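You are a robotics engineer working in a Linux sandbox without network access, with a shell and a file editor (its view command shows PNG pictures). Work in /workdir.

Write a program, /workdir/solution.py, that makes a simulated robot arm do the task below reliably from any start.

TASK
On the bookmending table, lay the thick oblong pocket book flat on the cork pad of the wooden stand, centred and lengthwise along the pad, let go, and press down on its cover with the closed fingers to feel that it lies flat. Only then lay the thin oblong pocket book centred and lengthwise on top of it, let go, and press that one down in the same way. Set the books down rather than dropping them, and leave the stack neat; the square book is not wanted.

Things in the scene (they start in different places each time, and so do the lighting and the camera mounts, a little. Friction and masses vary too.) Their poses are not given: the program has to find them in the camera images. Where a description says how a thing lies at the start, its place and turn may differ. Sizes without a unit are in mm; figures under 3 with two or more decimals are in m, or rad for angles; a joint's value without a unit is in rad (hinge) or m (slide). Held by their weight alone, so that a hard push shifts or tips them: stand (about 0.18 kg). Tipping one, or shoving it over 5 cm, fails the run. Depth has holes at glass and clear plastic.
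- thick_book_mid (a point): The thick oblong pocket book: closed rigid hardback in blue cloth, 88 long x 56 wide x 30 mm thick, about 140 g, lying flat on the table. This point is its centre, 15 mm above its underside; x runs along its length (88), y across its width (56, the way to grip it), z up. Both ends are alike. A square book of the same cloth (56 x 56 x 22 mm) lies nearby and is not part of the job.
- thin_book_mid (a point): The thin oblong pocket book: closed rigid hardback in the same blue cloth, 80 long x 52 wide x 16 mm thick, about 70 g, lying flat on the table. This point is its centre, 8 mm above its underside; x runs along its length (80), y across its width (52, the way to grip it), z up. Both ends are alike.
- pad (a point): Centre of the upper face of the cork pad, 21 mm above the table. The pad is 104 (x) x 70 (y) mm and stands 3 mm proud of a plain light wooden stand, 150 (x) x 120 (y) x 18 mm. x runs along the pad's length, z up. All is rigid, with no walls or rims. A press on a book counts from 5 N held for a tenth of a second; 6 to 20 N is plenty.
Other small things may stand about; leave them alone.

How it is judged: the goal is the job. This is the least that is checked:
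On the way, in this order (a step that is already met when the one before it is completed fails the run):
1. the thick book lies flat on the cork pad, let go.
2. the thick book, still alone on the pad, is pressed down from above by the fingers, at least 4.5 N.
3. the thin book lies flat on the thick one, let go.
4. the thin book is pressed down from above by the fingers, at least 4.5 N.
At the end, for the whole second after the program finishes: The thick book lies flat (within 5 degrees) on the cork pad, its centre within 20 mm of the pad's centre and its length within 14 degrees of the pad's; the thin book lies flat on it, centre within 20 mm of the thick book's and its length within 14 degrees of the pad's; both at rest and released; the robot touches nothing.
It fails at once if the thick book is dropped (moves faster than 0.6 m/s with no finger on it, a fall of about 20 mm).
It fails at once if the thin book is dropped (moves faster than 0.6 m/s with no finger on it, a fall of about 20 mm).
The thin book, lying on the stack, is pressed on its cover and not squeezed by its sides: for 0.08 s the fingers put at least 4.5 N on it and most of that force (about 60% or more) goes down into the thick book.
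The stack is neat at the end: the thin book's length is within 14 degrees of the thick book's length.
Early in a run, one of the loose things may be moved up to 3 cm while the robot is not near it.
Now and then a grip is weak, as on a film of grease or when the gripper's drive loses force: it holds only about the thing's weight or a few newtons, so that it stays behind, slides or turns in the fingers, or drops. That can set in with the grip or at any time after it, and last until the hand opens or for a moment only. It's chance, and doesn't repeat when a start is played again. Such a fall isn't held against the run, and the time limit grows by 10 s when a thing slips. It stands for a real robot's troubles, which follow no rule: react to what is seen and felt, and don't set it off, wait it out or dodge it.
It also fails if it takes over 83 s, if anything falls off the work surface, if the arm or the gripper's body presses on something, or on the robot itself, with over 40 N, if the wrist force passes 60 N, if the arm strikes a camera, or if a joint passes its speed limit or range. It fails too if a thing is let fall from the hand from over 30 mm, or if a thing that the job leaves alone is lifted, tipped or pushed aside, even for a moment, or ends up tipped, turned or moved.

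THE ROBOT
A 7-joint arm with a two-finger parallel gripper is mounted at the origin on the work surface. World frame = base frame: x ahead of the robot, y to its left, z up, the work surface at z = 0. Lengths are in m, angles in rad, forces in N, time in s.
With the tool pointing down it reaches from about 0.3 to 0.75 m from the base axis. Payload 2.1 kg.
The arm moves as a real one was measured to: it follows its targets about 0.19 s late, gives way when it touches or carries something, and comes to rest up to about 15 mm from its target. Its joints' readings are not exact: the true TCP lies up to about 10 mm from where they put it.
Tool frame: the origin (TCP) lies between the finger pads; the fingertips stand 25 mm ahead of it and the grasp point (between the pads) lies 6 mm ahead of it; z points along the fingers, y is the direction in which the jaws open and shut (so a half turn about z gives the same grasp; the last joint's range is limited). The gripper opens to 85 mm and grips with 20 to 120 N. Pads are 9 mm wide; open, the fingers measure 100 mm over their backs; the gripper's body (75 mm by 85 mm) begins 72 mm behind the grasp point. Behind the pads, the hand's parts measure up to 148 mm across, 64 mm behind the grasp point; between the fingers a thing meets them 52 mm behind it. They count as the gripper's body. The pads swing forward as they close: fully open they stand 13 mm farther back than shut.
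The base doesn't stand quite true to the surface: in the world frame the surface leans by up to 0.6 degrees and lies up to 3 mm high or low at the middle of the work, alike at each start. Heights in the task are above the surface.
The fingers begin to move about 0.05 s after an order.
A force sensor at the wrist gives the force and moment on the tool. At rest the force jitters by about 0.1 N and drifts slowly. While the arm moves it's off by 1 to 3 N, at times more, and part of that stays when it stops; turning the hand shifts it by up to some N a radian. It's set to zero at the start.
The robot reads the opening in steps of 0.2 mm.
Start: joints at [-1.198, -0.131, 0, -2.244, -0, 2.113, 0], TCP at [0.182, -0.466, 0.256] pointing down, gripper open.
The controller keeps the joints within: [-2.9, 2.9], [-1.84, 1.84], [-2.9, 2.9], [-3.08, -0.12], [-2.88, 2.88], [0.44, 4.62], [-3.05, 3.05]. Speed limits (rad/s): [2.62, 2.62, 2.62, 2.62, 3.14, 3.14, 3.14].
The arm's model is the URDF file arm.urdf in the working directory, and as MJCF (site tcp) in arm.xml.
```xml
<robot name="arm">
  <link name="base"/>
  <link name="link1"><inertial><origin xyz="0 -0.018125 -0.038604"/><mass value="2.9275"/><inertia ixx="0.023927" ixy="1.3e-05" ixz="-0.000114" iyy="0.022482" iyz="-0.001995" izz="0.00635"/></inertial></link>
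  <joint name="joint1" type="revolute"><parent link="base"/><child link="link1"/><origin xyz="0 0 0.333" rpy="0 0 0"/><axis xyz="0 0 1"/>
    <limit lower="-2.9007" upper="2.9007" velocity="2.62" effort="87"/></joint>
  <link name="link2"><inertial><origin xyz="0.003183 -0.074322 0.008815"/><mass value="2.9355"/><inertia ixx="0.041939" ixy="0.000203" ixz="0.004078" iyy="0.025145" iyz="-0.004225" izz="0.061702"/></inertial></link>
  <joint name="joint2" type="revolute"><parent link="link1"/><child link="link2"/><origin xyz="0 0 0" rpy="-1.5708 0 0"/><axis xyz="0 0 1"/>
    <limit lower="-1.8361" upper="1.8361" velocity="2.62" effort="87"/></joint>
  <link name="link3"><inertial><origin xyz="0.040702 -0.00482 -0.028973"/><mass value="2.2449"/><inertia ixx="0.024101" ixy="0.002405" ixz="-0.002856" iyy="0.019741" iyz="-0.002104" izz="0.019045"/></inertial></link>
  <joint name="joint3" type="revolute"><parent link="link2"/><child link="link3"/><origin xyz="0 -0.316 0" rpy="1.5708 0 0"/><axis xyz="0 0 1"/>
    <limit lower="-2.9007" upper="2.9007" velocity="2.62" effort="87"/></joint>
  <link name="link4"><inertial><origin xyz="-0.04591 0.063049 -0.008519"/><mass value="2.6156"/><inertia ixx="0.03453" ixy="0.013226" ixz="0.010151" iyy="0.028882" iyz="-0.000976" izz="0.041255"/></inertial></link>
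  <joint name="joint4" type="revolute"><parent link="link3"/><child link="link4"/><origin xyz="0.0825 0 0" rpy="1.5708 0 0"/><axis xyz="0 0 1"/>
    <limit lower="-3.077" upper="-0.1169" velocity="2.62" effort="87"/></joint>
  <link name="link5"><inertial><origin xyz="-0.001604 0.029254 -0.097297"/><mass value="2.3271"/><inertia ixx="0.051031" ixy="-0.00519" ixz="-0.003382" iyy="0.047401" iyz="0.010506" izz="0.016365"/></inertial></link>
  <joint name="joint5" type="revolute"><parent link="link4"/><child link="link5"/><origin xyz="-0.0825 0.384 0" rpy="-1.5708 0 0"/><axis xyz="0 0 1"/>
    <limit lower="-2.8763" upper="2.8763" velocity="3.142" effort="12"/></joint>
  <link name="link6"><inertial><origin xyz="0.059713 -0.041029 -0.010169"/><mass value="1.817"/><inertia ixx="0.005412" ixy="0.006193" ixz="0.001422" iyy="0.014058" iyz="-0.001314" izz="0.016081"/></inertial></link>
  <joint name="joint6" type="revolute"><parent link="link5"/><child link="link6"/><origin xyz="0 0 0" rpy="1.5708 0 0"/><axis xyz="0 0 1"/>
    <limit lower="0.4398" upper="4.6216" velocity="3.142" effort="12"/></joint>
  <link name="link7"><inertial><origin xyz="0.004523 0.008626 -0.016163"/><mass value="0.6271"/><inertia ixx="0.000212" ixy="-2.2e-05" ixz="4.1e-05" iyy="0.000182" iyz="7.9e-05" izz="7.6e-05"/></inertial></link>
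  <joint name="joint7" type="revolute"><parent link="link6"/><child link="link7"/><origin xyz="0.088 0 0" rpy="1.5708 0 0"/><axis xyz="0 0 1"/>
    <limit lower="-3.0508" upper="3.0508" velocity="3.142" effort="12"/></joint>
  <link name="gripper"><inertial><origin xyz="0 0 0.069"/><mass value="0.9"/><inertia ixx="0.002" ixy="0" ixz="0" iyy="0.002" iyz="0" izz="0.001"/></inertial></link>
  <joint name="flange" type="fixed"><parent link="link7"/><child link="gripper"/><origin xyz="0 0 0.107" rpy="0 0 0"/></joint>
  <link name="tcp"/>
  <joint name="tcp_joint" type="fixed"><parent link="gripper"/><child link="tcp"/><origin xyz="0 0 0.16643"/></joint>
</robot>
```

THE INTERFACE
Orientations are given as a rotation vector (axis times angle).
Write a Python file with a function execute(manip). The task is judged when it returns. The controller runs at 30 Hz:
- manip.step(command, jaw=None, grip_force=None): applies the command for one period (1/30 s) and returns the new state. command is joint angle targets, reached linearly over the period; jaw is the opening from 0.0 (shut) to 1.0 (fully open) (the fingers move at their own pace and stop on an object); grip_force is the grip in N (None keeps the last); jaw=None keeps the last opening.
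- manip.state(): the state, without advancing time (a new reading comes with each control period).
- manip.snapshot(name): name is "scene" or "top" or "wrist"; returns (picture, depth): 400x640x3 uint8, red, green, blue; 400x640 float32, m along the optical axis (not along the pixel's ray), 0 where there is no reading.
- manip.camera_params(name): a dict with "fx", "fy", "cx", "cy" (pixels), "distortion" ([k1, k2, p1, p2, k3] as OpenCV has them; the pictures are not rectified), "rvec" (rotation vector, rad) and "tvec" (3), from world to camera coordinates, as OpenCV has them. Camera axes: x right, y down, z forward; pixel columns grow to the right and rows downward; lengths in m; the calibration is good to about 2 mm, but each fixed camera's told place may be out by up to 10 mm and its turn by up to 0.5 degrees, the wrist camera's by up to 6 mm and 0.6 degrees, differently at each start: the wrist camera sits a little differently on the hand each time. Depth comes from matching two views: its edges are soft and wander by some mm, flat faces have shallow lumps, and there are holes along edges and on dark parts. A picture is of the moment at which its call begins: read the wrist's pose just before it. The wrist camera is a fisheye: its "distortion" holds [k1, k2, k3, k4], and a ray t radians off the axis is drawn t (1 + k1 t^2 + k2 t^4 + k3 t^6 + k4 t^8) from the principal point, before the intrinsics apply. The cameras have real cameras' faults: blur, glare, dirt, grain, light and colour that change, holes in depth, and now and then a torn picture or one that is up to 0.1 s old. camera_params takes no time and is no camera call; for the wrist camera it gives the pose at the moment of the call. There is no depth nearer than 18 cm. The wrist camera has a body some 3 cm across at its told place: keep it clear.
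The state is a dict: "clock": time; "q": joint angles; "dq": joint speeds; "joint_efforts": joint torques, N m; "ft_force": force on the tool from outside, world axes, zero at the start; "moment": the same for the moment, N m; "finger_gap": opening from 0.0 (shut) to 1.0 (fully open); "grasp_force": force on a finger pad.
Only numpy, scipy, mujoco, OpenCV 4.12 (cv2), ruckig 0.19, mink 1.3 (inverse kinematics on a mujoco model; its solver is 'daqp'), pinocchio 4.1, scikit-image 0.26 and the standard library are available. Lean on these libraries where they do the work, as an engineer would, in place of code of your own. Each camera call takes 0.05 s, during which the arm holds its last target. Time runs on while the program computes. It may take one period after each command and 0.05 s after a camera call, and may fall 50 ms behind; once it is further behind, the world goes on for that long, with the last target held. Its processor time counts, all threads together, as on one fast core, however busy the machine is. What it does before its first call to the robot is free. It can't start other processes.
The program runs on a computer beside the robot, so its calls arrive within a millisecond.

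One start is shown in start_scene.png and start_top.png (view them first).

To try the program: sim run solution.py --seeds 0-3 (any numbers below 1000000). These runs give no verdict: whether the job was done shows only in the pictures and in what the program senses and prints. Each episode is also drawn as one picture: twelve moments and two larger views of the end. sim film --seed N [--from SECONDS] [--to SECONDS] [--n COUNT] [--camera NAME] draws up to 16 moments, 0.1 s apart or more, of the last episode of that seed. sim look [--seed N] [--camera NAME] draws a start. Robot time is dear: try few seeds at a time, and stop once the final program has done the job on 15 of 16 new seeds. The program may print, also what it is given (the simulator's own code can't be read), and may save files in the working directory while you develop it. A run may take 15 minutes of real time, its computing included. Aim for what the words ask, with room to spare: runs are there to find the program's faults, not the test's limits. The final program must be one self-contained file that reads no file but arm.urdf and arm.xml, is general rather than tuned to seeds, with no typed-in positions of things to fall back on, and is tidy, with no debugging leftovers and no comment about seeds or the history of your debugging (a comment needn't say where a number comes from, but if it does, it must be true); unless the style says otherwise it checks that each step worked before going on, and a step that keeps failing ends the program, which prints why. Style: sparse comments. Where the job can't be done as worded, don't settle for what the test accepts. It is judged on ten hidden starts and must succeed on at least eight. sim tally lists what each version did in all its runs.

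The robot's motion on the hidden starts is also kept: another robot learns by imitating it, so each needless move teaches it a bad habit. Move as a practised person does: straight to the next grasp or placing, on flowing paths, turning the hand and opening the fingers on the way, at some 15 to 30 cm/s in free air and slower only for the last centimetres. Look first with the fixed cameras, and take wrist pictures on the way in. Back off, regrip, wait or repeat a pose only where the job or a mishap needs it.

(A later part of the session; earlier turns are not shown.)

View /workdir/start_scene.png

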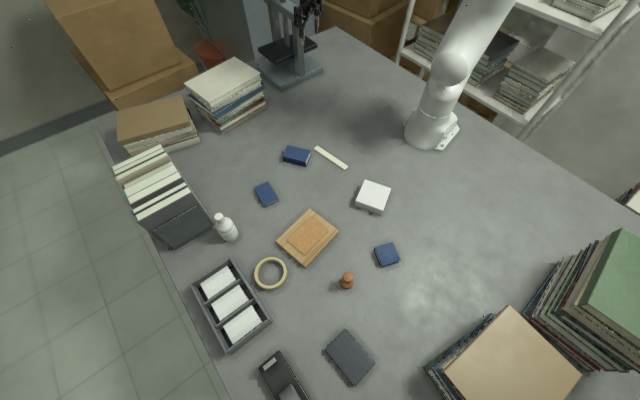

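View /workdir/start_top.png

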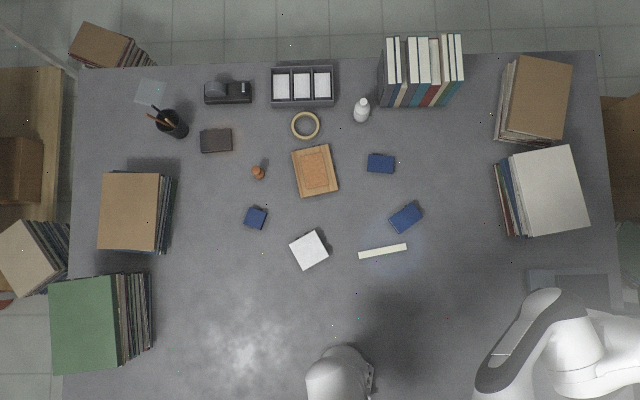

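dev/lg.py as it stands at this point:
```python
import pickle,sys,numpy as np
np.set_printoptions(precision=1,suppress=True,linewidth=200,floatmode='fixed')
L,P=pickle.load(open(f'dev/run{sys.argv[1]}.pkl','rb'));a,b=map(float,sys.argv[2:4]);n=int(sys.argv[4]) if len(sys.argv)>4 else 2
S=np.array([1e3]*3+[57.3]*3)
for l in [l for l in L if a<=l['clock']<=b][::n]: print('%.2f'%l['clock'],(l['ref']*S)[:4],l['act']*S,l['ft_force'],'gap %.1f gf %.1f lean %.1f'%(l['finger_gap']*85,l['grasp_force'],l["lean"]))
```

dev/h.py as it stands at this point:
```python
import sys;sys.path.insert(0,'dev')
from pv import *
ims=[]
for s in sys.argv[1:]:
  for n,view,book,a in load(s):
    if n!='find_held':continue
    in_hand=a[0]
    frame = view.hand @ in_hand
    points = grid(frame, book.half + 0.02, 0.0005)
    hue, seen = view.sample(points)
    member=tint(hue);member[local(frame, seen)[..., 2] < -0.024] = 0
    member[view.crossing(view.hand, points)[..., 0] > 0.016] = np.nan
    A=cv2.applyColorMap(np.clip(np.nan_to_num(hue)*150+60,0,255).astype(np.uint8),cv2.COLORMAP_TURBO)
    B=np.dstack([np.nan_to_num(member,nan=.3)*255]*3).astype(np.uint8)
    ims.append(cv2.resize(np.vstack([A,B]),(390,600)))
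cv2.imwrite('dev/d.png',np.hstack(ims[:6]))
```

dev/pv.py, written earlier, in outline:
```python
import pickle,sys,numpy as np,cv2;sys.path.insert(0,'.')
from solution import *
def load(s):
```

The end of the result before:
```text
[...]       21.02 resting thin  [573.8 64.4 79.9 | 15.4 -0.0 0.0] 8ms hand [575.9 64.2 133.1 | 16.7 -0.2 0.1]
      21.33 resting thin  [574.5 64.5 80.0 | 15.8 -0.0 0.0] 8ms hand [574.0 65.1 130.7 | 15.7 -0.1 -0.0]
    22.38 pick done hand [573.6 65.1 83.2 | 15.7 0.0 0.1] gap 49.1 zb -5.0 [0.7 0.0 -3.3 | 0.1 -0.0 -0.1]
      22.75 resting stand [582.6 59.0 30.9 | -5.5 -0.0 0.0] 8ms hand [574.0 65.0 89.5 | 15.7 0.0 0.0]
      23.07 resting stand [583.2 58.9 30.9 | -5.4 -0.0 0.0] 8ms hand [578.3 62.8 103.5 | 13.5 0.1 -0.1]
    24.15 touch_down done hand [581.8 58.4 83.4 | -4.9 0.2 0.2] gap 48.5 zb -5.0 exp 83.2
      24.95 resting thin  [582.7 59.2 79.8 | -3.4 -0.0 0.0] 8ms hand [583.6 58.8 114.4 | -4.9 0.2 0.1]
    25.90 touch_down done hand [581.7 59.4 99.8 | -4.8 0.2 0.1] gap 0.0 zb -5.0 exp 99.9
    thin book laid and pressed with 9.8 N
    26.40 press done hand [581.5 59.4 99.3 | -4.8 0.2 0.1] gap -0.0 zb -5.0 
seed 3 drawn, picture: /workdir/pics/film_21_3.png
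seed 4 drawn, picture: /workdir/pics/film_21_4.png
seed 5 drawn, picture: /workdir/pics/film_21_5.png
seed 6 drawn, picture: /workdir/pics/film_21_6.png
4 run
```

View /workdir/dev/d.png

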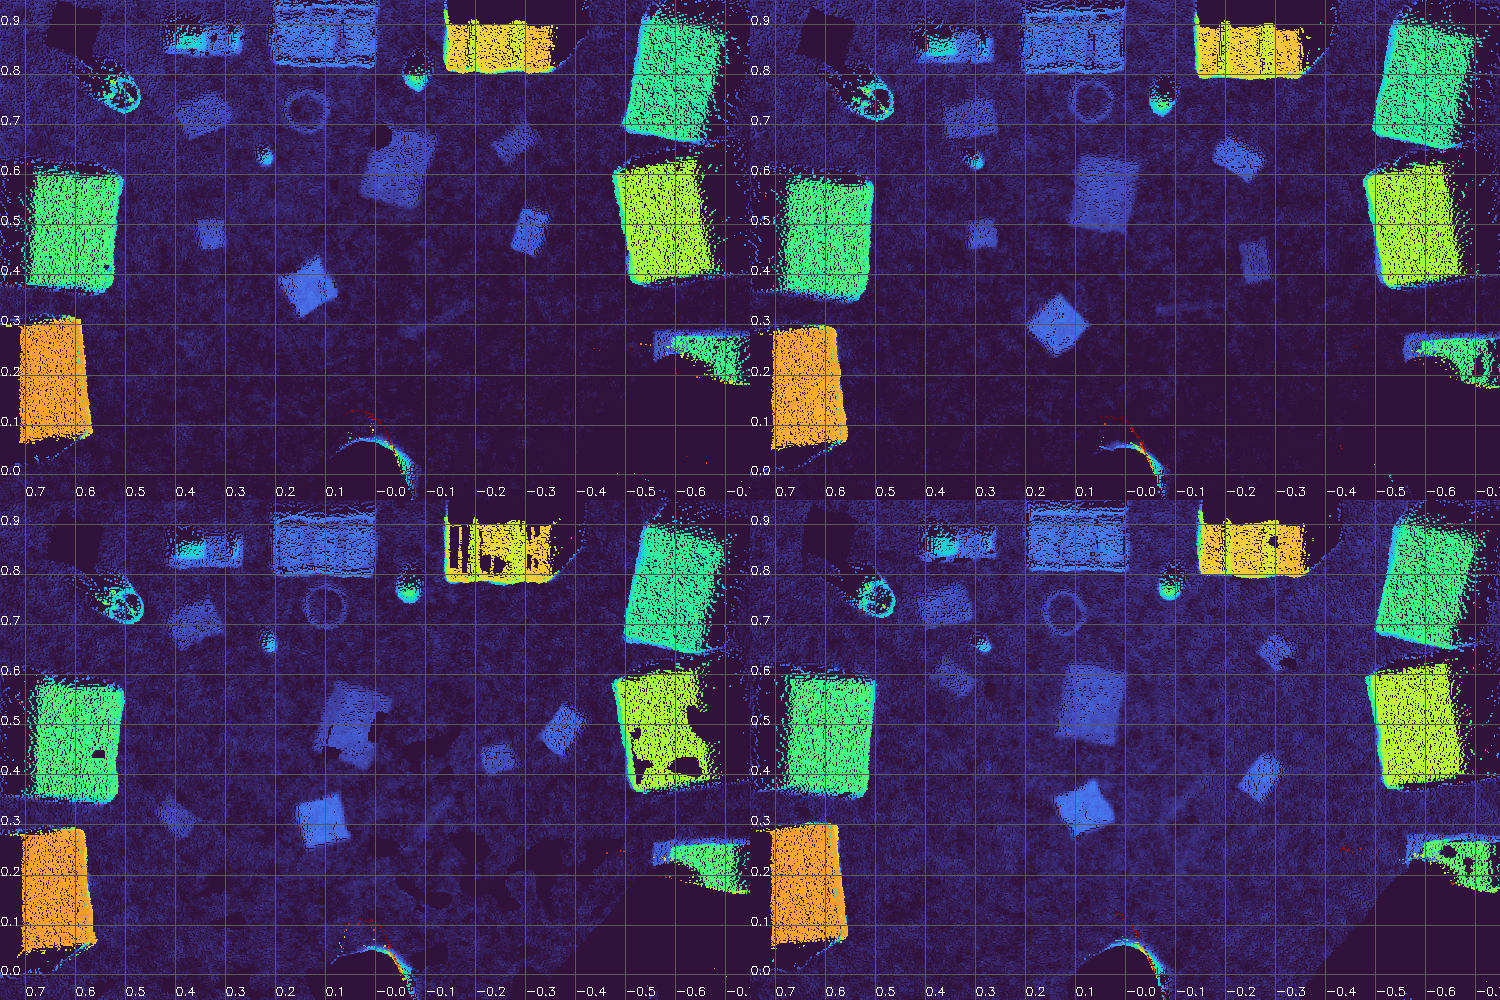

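```bash
cd /workdir; python3 dev/lg.py 5 2.7 6.1 4; python3 dev/h.py 6 5 3; cp dev/d.png dev/e.png; python3 dev/pv.py held 3 4 5 6
```

View /workdir/dev/d.png

View /workdir/dev/e.png

```text
2.70 [ 496.4 -317.2   33.0  -93.3] [ 496.1 -316.8   32.4  -93.4    0.1    0.1] [ 0.4 -0.4 -0.2] gap 62.2 gf 0.0 lean 0.0
2.83 [ 496.4 -317.2   33.2  -93.3] [ 497.1 -317.4   33.0  -93.4   -0.0   -0.0] [ 0.7 -0.5 -0.9] gap 53.5 gf 42.1 lean 0.0
2.97 [ 496.4 -317.2   37.4  -93.3] [ 497.0 -317.4   32.7  -93.4   -0.0   -0.0] [ 0.5 -0.2 -1.5] gap 53.5 gf 42.2 lean 0.0
3.10 [ 496.4 -317.2   50.8  -93.3] [ 496.9 -317.3   35.8  -93.4    0.0    0.0] [ 0.1  0.2 -2.3] gap 53.5 gf 42.2 lean 0.0
3.23 [ 496.8 -316.7   68.7  -93.1] [ 496.8 -317.2   48.0  -93.4    0.1    0.1] [ 1.0 -0.4 -1.5] gap 53.5 gf 42.2 lean 0.0
3.37 [ 502.0 -311.4   83.3  -91.2] [ 497.8 -315.9   66.8  -93.1    0.1    0.1] [-0.2 -0.0 -0.8] gap 53.5 gf 42.2 lean 0.0
3.50 [ 512.4 -296.7   88.7  -85.9] [ 504.6 -309.2   83.7  -90.5    0.0    0.1] [-0.6 -1.6 -1.2] gap 53.5 gf 42.2 lean 0.0
3.63 [ 523.4 -272.2   89.1  -78.5] [ 515.7 -293.5   91.1  -84.4   -0.1   -0.1] [-0.6 -1.0 -1.4] gap 53.5 gf 42.2 lean 0.0
3.77 [ 534.4 -239.8   89.1  -70.7] [ 525.7 -266.0   90.3  -76.6    0.0    0.0] [ 1.0 -1.9 -1.1] gap 53.5 gf 42.2 lean 0.0
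3.90 [ 545.4 -205.1   89.1  -63.0] [ 536.1 -231.9   87.0  -68.9    0.1    0.2] [ 0.6  0.5 -3.3] gap 53.5 gf 42.2 lean 0.0
4.03 [ 556.4 -170.3   89.1  -55.3] [ 547.6 -196.4   85.9  -61.1    0.1    0.2] [ 1.6 -1.0 -0.8] gap 53.5 gf 42.2 lean 0.0
4.17 [ 567.5 -135.6   89.1  -47.5] [ 559.2 -161.5   87.6  -53.4   -0.0    0.1] [ 0.1 -0.5 -0.9] gap 53.5 gf 42.2 lean 0.0
4.30 [ 578.5 -100.8   89.1  -39.8] [ 569.0 -127.1   88.9  -45.6   -0.2   -0.0] [-1.2 -0.1 -0.5] gap 53.5 gf 42.2 lean 0.0
4.43 [589.5 -66.1  89.1 -32.1] [579.3 -92.8  90.5 -37.9  -0.2  -0.1] [ 1.0  0.4 -0.6] gap 53.5 gf 42.2 lean 0.0
4.57 [600.5 -31.7  89.1 -24.4] [590.5 -58.3  91.2 -30.2  -0.2  -0.0] [ 0.1  0.4 -1.0] gap 53.5 gf 42.2 lean 0.0
4.75 [615.0   6.9  89.1 -14.0] [606.5 -13.6  89.6 -19.8  -0.2  -0.0] [ 0.3  2.8 -1.0] gap 53.5 gf 42.2 lean 0.0
4.88 [624.0  23.8  86.6  -8.6] [616.1  10.0  88.0 -12.6  -0.2   0.1] [-1.4  1.8 -2.0] gap 53.5 gf 42.2 lean 0.0
5.07 [635.8  31.1  76.8  -6.7] [630.1  29.8  82.5  -6.5  -0.2   0.0] [ 0.4  1.4 -1.3] gap 53.5 gf 42.2 lean 0.0
5.20 [643.9  25.8  73.5  -7.7] [638.6  31.2  77.0  -6.4  -0.2  -0.1] [ 0.1  0.6 -1.4] gap 53.5 gf 42.2 lean 0.0
5.38 [654.1  14.9  73.5  -9.1] [648.6  20.2  72.9  -8.2  -0.2   0.1] [ 0.5  0.0 -2.3] gap 53.5 gf 42.2 lean 0.0
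5.52 [656.9  12.2  74.0  -9.5] [654.7  12.7  72.3  -9.0  -0.2   0.1] [ 0.3 -1.0 -1.8] gap 53.5 gf 42.2 lean 0.0
5.65 [657.6  13.0  70.7  -9.8] [658.5  10.7  73.3  -9.4  -0.2  -0.0] [-0.2 -0.8 -1.3] gap 54.5 gf 14.8 lean 0.0
5.78 [657.7  13.0  64.6  -9.8] [658.9  10.8  70.3  -9.7  -0.2   0.1] [ 0.0 -0.4 -0.8] gap 53.1 gf 42.1 lean 0.0
5.92 [657.7  13.0  61.0  -9.8] [658.5  11.2  65.7  -9.7  -0.2   0.2] [-0.2 -0.3 -1.0] gap 53.1 gf 42.1 lean 0.0
6.10 [657.7  13.0  63.7  -9.8] [659.7  11.7  63.0  -9.7  -0.2  -0.1] [ 0.1 -0.2  0.5] gap 54.5 gf 7.8 lean 0.0
```

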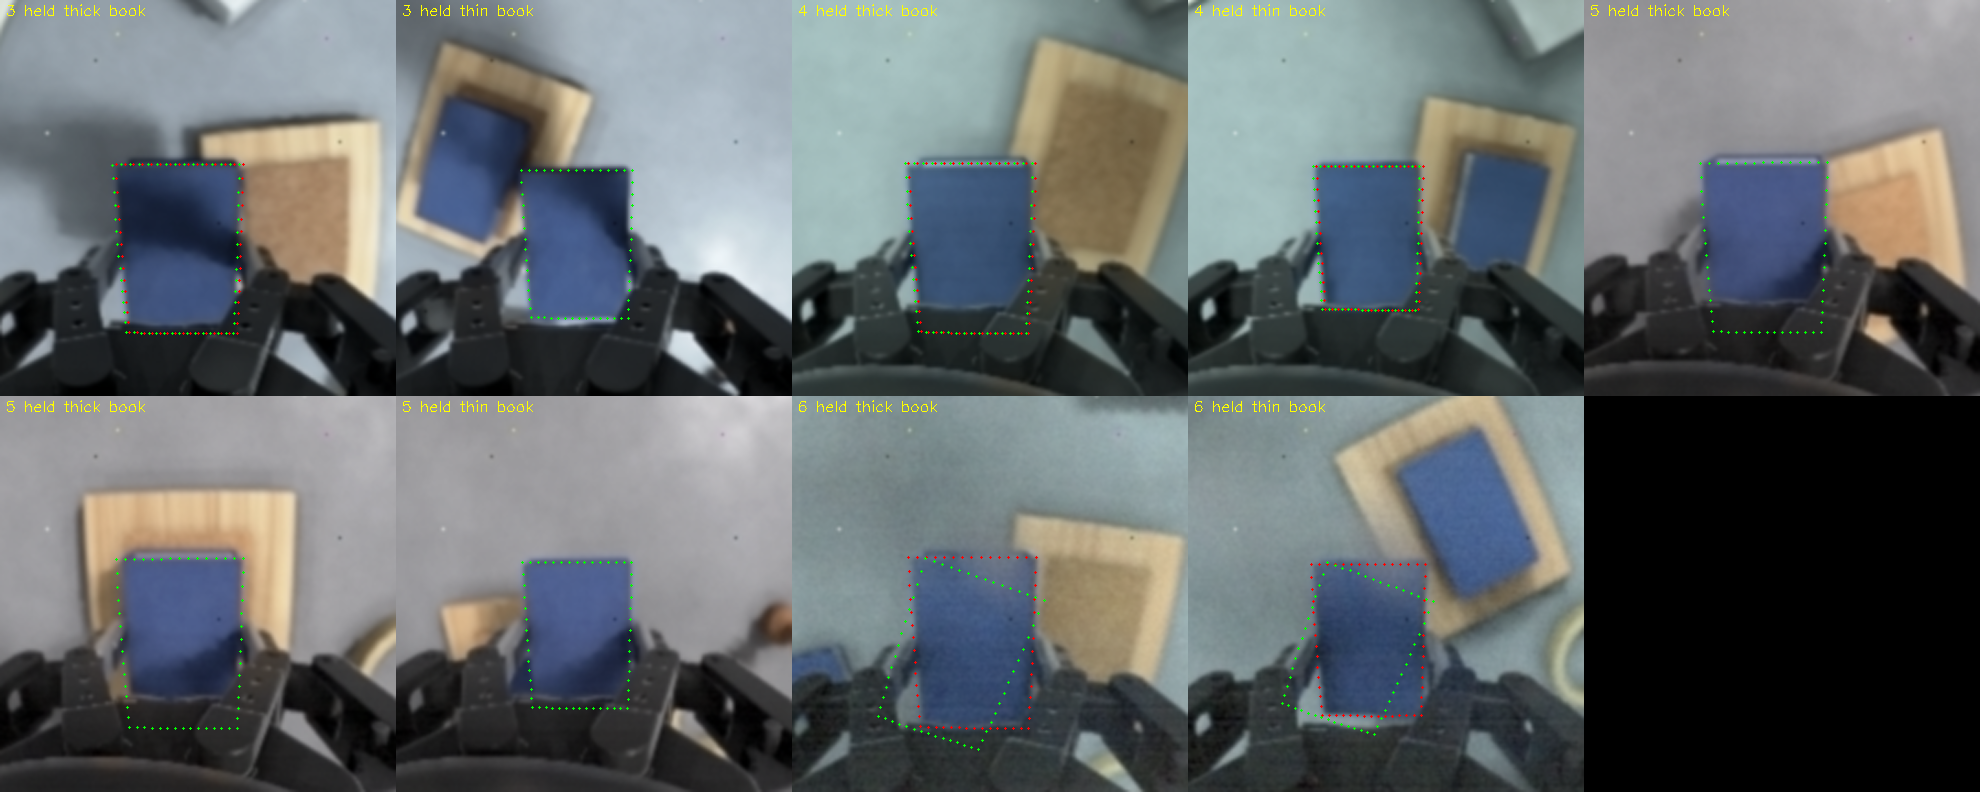

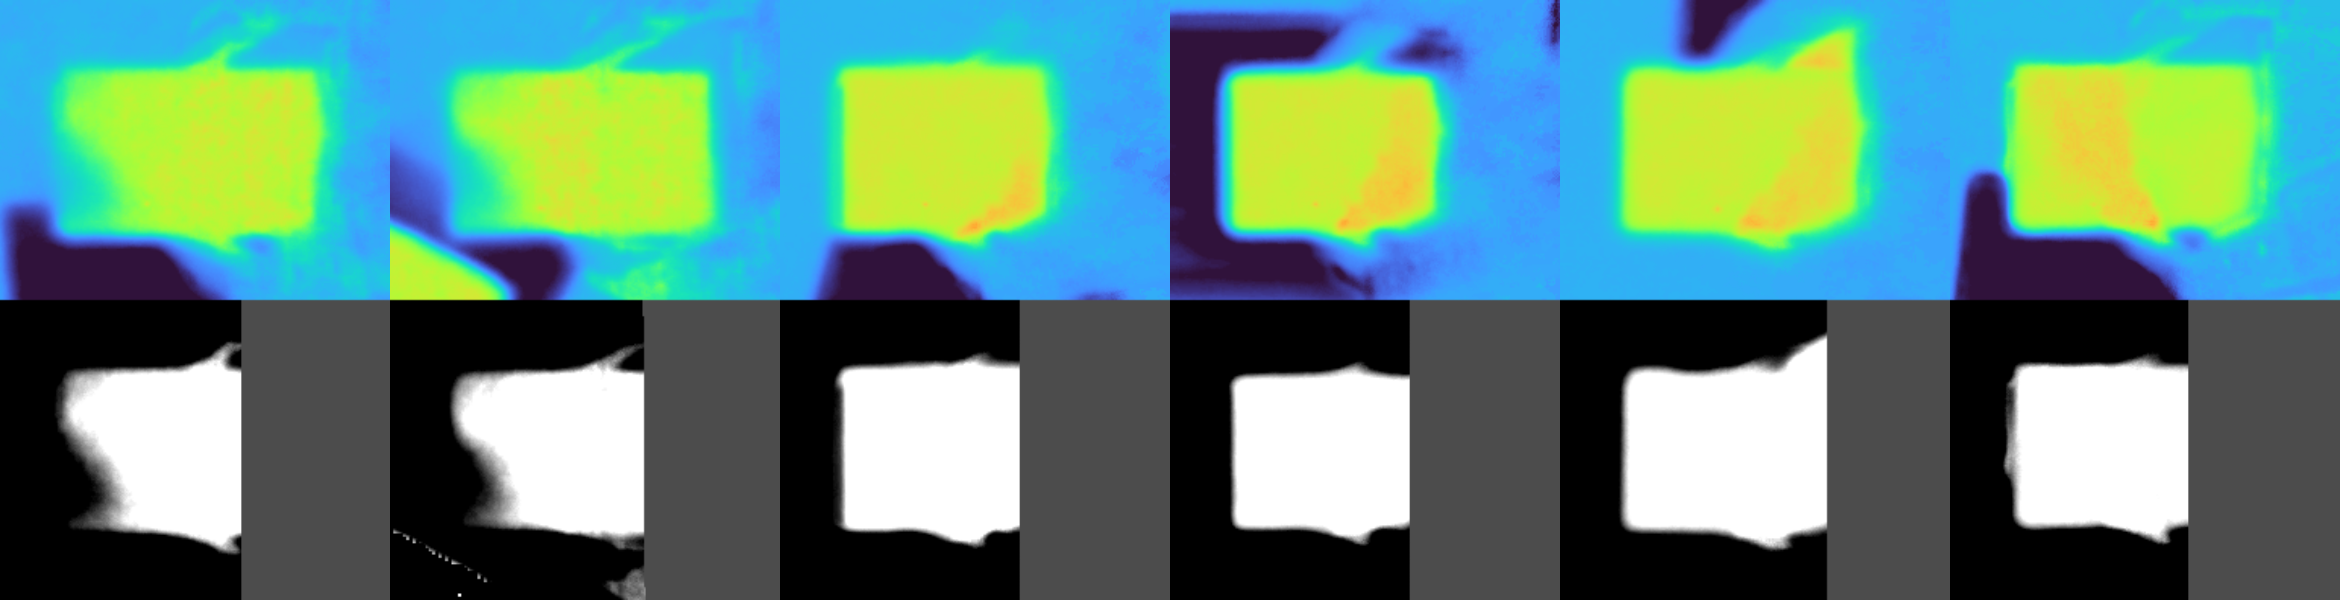

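```bash
cd /workdir; cat > dev/h2.py <<'E'
import sys;sys.path.insert(0,'dev')
from pv import *
def fh(view,book,in_hand,free,mode):
    frame = view.hand @ in_hand
    points = grid(frame, book.half + 0.02, 0.0015)
    hue, seen = view.sample(points)
    if mode==0: member=tint(hue)
    else:
        hue=np.nan_to_num(hue).astype(np.float32)
        hi=cv2.dilate(hue,np.ones((7,7)));lo=np.minimum(cv2.erode(hue,np.ones((7,7))),0)
        hi=np.maximum(hi,.6*np.percentile(hue,90))
        member=np.clip(2.5*((hue-lo)/(hi-lo)-mode)+.5,0,1)
    member[local(frame, seen)[..., 2] < -0.024] = 0
    x, y = np.moveaxis(view.crossing(view.hand, points), -1, 0)
    member[(x > 0.016) | ((x > -0.014) & (np.abs(y) > 0.012))] = np.nan
    for _ in range(2):
        frame = fit_outline(view, points, member, frame, book.half, free)
        if frame is None:return '         None          '
    p=pose_of(np.linalg.inv(view.hand)@frame);return '%5.1f %5.1f %5.1f %5.1f'%(p[0]*1e3,p[1]*1e3,(p[2]-in_hand[2,3])*1e3,np.degrees(p[5]))
for s in range(7):
  ih={}
  for n,v,t,a in load(s):
    if n=='find_held' and t.name not in ih: ih[t.name]=a[0]
    if n=='find_resting' and a:
        b=a[0][0];h=ih[b.name]
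        print(s,b.name[:5],'%.0f'%(apart(pose_of(v.hand),t.pose)*1e3),*[fh(v,b,h,[1],m)[5:12] for m in (0,.5)],*[' | '+fh(v,b,h,[0,1,2,5],m) for m in (0,.5,.4)])
E
python3 dev/h2.py
```

```text
0 thick 82   -0.2     0.5   |   2.9  -0.8  -3.2 -13.2  |   1.6   0.1   1.3 -13.0  |  -0.4   0.4   6.1 -15.4
0 thick 23   -0.3     0.6   |   2.6  -0.8  -2.2 -18.0  |   1.0   0.3   2.8 -15.6  |  -0.7   0.5   6.8 -16.8
0 thin  85    1.3     0.6   |  -0.7   0.8  -8.3  -9.3  |  -2.7   0.4  -0.5 -15.7  |  -4.3   0.4   5.1 -19.0
0 thin  24   -4.2      Non  |  -8.3  -3.1   7.3  19.0  |  -8.6  -3.2  12.2  16.8  |  -9.0  -3.0  15.3  16.0
0 thin  2    0.9     0.6   |  -2.4   0.3  -9.1 -10.3  |  -4.4   0.4   0.5 -18.4  |  -5.4   0.4   5.5 -20.5
1 thick 83   -4.3    -5.1   |  -1.1  -5.0  -8.3   3.2  |  -2.1  -5.4  -4.4   4.6  |  -3.9  -5.2  -0.9   4.9
1 thick 36   -4.2    -5.1   |  -0.8  -4.9  -4.5  -5.0  |  -3.4  -5.3   1.0  -7.6  |  -5.5  -5.2   5.4 -11.2
1 thick 13   -5.1    -5.1   |  -0.4  -6.1  -6.3  -8.4  |  -3.9  -5.4   2.2 -11.2  |  -6.0  -5.2   6.6 -14.9
1 thin  88   -5.3    -4.9   |  -2.5  -6.0  -4.6  -5.8  |  -4.0  -4.8   3.4  -7.8  |  -4.8  -4.8   7.2  -9.8
1 thin  19   -4.6    -4.7   |  -2.2  -4.4   5.3  -5.9  |  -4.1  -4.4   5.1  -1.5  |  -5.0  -4.6   7.7  -1.9
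2 thick 89    0.4     0.2   |  -0.2   0.1  -4.6  -0.1  |  -1.3   0.1   3.9 -11.0  |  -2.8  -0.1   7.6 -13.5
2 thick 33   -0.8    -0.2   |   0.8  -1.3 -13.0   8.8  |  -1.7  -0.3   2.5 -12.8  |  -3.4  -0.3   7.6 -16.4
2 thin  81   -0.5    -0.1   |  -1.7  -0.8 -10.6  10.6  |  -1.9  -0.2   0.4  -7.1  |  -3.2  -0.2   5.9  -9.9
2 thin  17    0.5     0.3   |  -2.0   0.5  -0.2  -3.2  |  -2.7   0.3   1.7  -3.7  |  -3.5  -0.1   2.9   2.0
3 thick 84   -1.4    -0.5   |   3.5  -2.3 -10.8  -3.1  |   0.7  -1.0  -3.3  -7.9  |  -0.5  -1.0  -0.0  -9.6
3 thick 13   -0.5    -0.3   |   5.4  -2.1 -16.7  -6.0  |   1.2  -1.0  -6.9  -8.9  |  -0.1  -0.8  -3.0 -11.1
3 thin  84   -1.6    -2.3   |  -3.2  -1.6 -22.1  28.8  | -12.1  -2.6 -13.9  42.0  | -16.4  -2.9  -5.5  46.6
3 thin  16   -3.3    -3.2   |  -4.5  -4.1   2.4 -35.0  |  -3.7  -3.3   9.8 -27.2  |  -3.5  -3.0  12.3 -23.3
4 thick 85   -1.7    -1.0   |   3.6  -2.4  -9.2  -1.9  |   2.2  -1.3  -4.3  -1.3  |   0.7  -1.1  -1.1  -2.3
4 thick 15   -0.4    -0.3   |   3.6  -1.5 -11.1 -11.0  |  -0.4  -0.9  -3.0 -12.0  |  -1.5  -0.7  -1.0 -11.3
4 thick 9   -0.4    -0.8   |   4.1  -1.6 -11.4  -9.0  |  -0.0  -1.2  -2.7  -9.4  |  -1.9  -1.2   1.7 -12.6
4 thin  85   -1.9    -1.1   |   1.1  -2.8 -10.9  -6.8  |  -0.1  -1.6  -5.4  -4.6  |  -1.3  -1.3  -0.4  -6.9
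4 thin  16   -0.2    -0.4   |  -1.4  -0.4   1.8 -13.0  |  -1.7  -0.6  -1.6  -1.8  |  -2.4  -0.8   0.1  -0.6
5 thick 82   -0.6     0.1   |   1.4  -1.1  -3.8  -9.6  |   0.0  -0.1   2.5 -13.0  |  -2.3   0.1   6.7 -15.2
5 thick 38    0.1    -0.1   |   2.6  -0.7  -9.4  -9.6  |  -0.0  -0.4   1.5 -12.3  |  -2.2  -0.3   5.3 -12.9
5 thick 22    0.1    -0.2   |   2.9  -0.7  -9.8  -7.9  |  -1.6  -0.4   2.8 -14.6  |  -3.9  -0.2   8.0 -18.7
5 thin  86    0.3    -0.3   |   0.4  -0.2  -9.8   2.7  |  -2.5  -0.4   5.7 -19.8  |  -6.3  -0.4  13.9 -29.9
5 thin  15   -1.0    -1.1   |   2.6  -1.7  -6.7 -12.1  |  -2.3  -1.1   7.6 -20.4  |  -4.9  -0.9  14.1 -25.3
5 thin  3     Non   -0.4   |  -0.9  -1.3 -12.5 -15.9  |  -2.9  -0.6   1.8 -15.5  |  -4.2  -0.4   8.2 -18.3
6 thick 89     Non    1.0   |          None            |   1.2   0.7  -4.1  -2.0  |  -1.2   0.8  -0.0  -4.2
6 thick 9     Non    1.5   |          None            |   1.1   1.2  -4.8  -4.5  |  -1.8   1.3  -0.7  -9.0
6 thick 11     Non    0.8   |          None            |   0.9   0.6   1.4 -11.8  |  -2.7   0.6   7.3 -19.3
6 thick 6     Non    0.8   |          None            |   1.5   0.5  -3.1  -4.8  |  -1.4   0.6   2.9 -11.6
6 thick 6     Non    0.8   |          None            |   1.7   0.5  -3.6  -3.4  |  -1.1   0.5   2.2  -9.4
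6 thin  87     Non    0.9   |          None            |   0.6   0.5  -6.8   0.6  |  -1.4   0.7  -3.4   1.0
6 thin  19    1.8     1.6   |   3.4   1.7   1.0  -6.5  |  -0.7   1.6  -0.3  -1.5  |  -2.6   1.3   0.5   1.8
6 thin  11     Non    1.0   |          None            |  -0.8   0.9   4.7 -14.9  |  -3.7   0.9   9.8 -20.4
6 thin  6     Non    0.9   |          None            |   0.8   0.7  -3.7  -1.9  |  -1.1   0.6   1.6  -6.9
```

```bash
cd /workdir; python3 - <<'E'
import pickle,numpy as np
np.set_printoptions(precision=3,suppress=True,linewidth=200)
for s,a,b in((2,7.4,8.5),(1,11.2,12.35),(3,7.7,8.4),(5,5.8,6.1)):
    L,_=pickle.load(open(f'dev/run{s}.pkl','rb'));print(s)
    for l in [l for l in L if a<l['clock']<b][::2]:print('%.2f'%l['clock'],l['ft_force'],l['moment'],np.degrees(l['act'][3:]))
E
```

```text
2
7.42 [ 0.316 -0.151 -0.077] [0.023 0.034 0.007] [-15.898  -0.021   0.035]
7.48 [-0.096  0.036 -0.184] [ 0.031  0.043 -0.003] [-15.897  -0.019   0.04 ]
7.55 [-0.021 -0.278  0.146] [ 0.027  0.037 -0.005] [-15.898  -0.018   0.064]
7.62 [ 0.108 -0.498  0.27 ] [0.023 0.043 0.   ] [-15.898  -0.016   0.076]
7.68 [ 0.044 -0.656 -0.077] [ 0.03   0.043 -0.001] [-15.899  -0.017   0.067]
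7.75 [-1.116 -0.079  4.095] [ 0.054  0.429 -0.001] [-15.894  -0.02    0.053]
7.82 [-1.438  0.071  4.674] [0.059 0.551 0.002] [-15.902  -0.017   0.042]
7.88 [-1.627 -0.178  4.522] [0.063 0.542 0.006] [-15.896  -0.019   0.041]
7.95 [-1.634  0.055  4.671] [0.07  0.553 0.004] [-15.903  -0.02    0.04 ]
8.02 [-2.011 -0.114  5.835] [0.076 0.67  0.003] [-15.895  -0.022   0.032]
8.08 [-2.524  0.231  7.46 ] [0.09  0.825 0.012] [-15.898  -0.019   0.02 ]
8.15 [-2.523  0.13   8.574] [0.095 0.921 0.006] [-15.903  -0.02    0.003]
8.22 [-3.008  0.072  9.092] [ 0.098  0.991 -0.003] [-15.899  -0.02   -0.001]
8.28 [-2.981  0.196  9.423] [0.103 1.017 0.016] [-15.897  -0.022  -0.007]
8.35 [-3.094  0.202  9.817] [0.108 1.046 0.006] [-15.896  -0.023  -0.009]
8.42 [-3.24   0.164  9.708] [0.106 1.048 0.002] [-15.896  -0.022  -0.004]
8.48 [-2.483 -0.088 10.694] [0.095 0.89  0.003] [-15.896  -0.023  -0.016]
1
11.23 [ 1.253 -0.638 -0.051] [-0.078 -0.389  0.033] [17.564 -2.023  9.869]
11.30 [ 0.807  0.443 -0.801] [ 0.007 -0.358  0.034] [17.544 -2.081 10.314]
11.37 [ 0.747  0.662 -1.139] [ 0.063 -0.256  0.012] [17.582 -2.293 10.919]
11.43 [-0.364  0.509 -2.955] [ 0.142 -0.296 -0.006] [17.623 -2.666 11.339]
11.50 [-0.539  0.35   2.121] [-0.211  0.014  0.018] [17.619 -3.125 11.464]
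11.57 [ 0.381  0.969 -0.928] [ 0.15 -0.27  0.  ] [17.577 -3.227 11.35 ]
11.63 [-0.082  1.069 -1.075] [ 0.153 -0.282  0.017] [17.467 -3.194 11.263]
11.70 [-0.142  0.728 -1.242] [ 0.147 -0.264  0.002] [17.278 -3.147 11.202]
11.77 [0.191 1.023 0.782] [ 0.181 -0.179  0.006] [17.084 -3.102 11.143]
11.83 [-0.667  0.548  2.668] [ 0.141  0.024 -0.005] [16.997 -3.08  11.094]
11.90 [-0.899 -0.074  3.579] [-0.246  0.105 -0.003] [16.999 -3.081 11.093]
11.97 [-0.874 -0.744  4.64 ] [-0.339  0.205  0.006] [17.009 -3.081 11.098]
12.03 [-0.92  -0.687  5.73 ] [-0.332  0.286 -0.001] [17.012 -3.081 11.067]
12.10 [-1.098 -0.4    6.295] [-0.361  0.323  0.002] [17.041 -3.075 11.005]
12.17 [-1.363 -0.658  6.903] [-0.417  0.351  0.004] [17.058 -3.074 10.942]
12.23 [-1.521 -0.545  7.546] [-0.44   0.367  0.014] [17.073 -3.072 10.912]
12.30 [-1.349 -0.44   7.995] [-0.447  0.367  0.015] [17.077 -3.072 10.904]
3
7.72 [-0.28  -0.399 -0.343] [0.026 0.04  0.003] [-11.689  -0.01    0.052]
7.78 [-0.356 -0.368 -0.529] [0.031 0.061 0.006] [-11.687  -0.006   0.037]
7.85 [-0.233 -0.498 -0.285] [0.025 0.047 0.001] [-11.683  -0.007   0.022]
7.92 [-0.34  -0.322 -0.248] [ 0.028  0.044 -0.004] [-11.681  -0.005   0.012]
7.98 [-2.878 -0.385  5.219] [-0.052  0.826 -0.011] [-11.683  -0.005   0.001]
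8.05 [-1.922 -0.329  6.261] [-0.031  0.651 -0.002] [-11.688  -0.002  -0.004]
8.12 [-1.053 -0.448  7.199] [ 0.004  0.337 -0.   ] [-11.687  -0.004   0.01 ]
8.18 [-0.71  -0.463  7.674] [ 0.011  0.248 -0.008] [-11.682  -0.005   0.011]
8.25 [-0.632 -0.065  7.914] [0.015 0.226 0.002] [-11.682  -0.005   0.023]
8.32 [-0.861 -0.397  8.496] [ 0.021  0.239 -0.009] [-11.68   -0.006   0.024]
8.38 [-0.818 -0.303  9.055] [0.014 0.23  0.009] [-11.687  -0.006   0.026]
5
5.82 [-0.265 -0.981 -0.613] [-0.004  0.066  0.011] [-9.715 -0.194  0.156]
5.88 [-0.093 -0.348 -1.025] [0.023 0.053 0.002] [-9.704 -0.193  0.206]
5.95 [-0.999 -0.353  0.906] [ 0.012  0.166 -0.004] [-9.685 -0.192  0.172]
6.07 [-0.699 -0.713  2.698] [ 0.005  0.186 -0.012] [-9.686 -0.187 -0.028]
```

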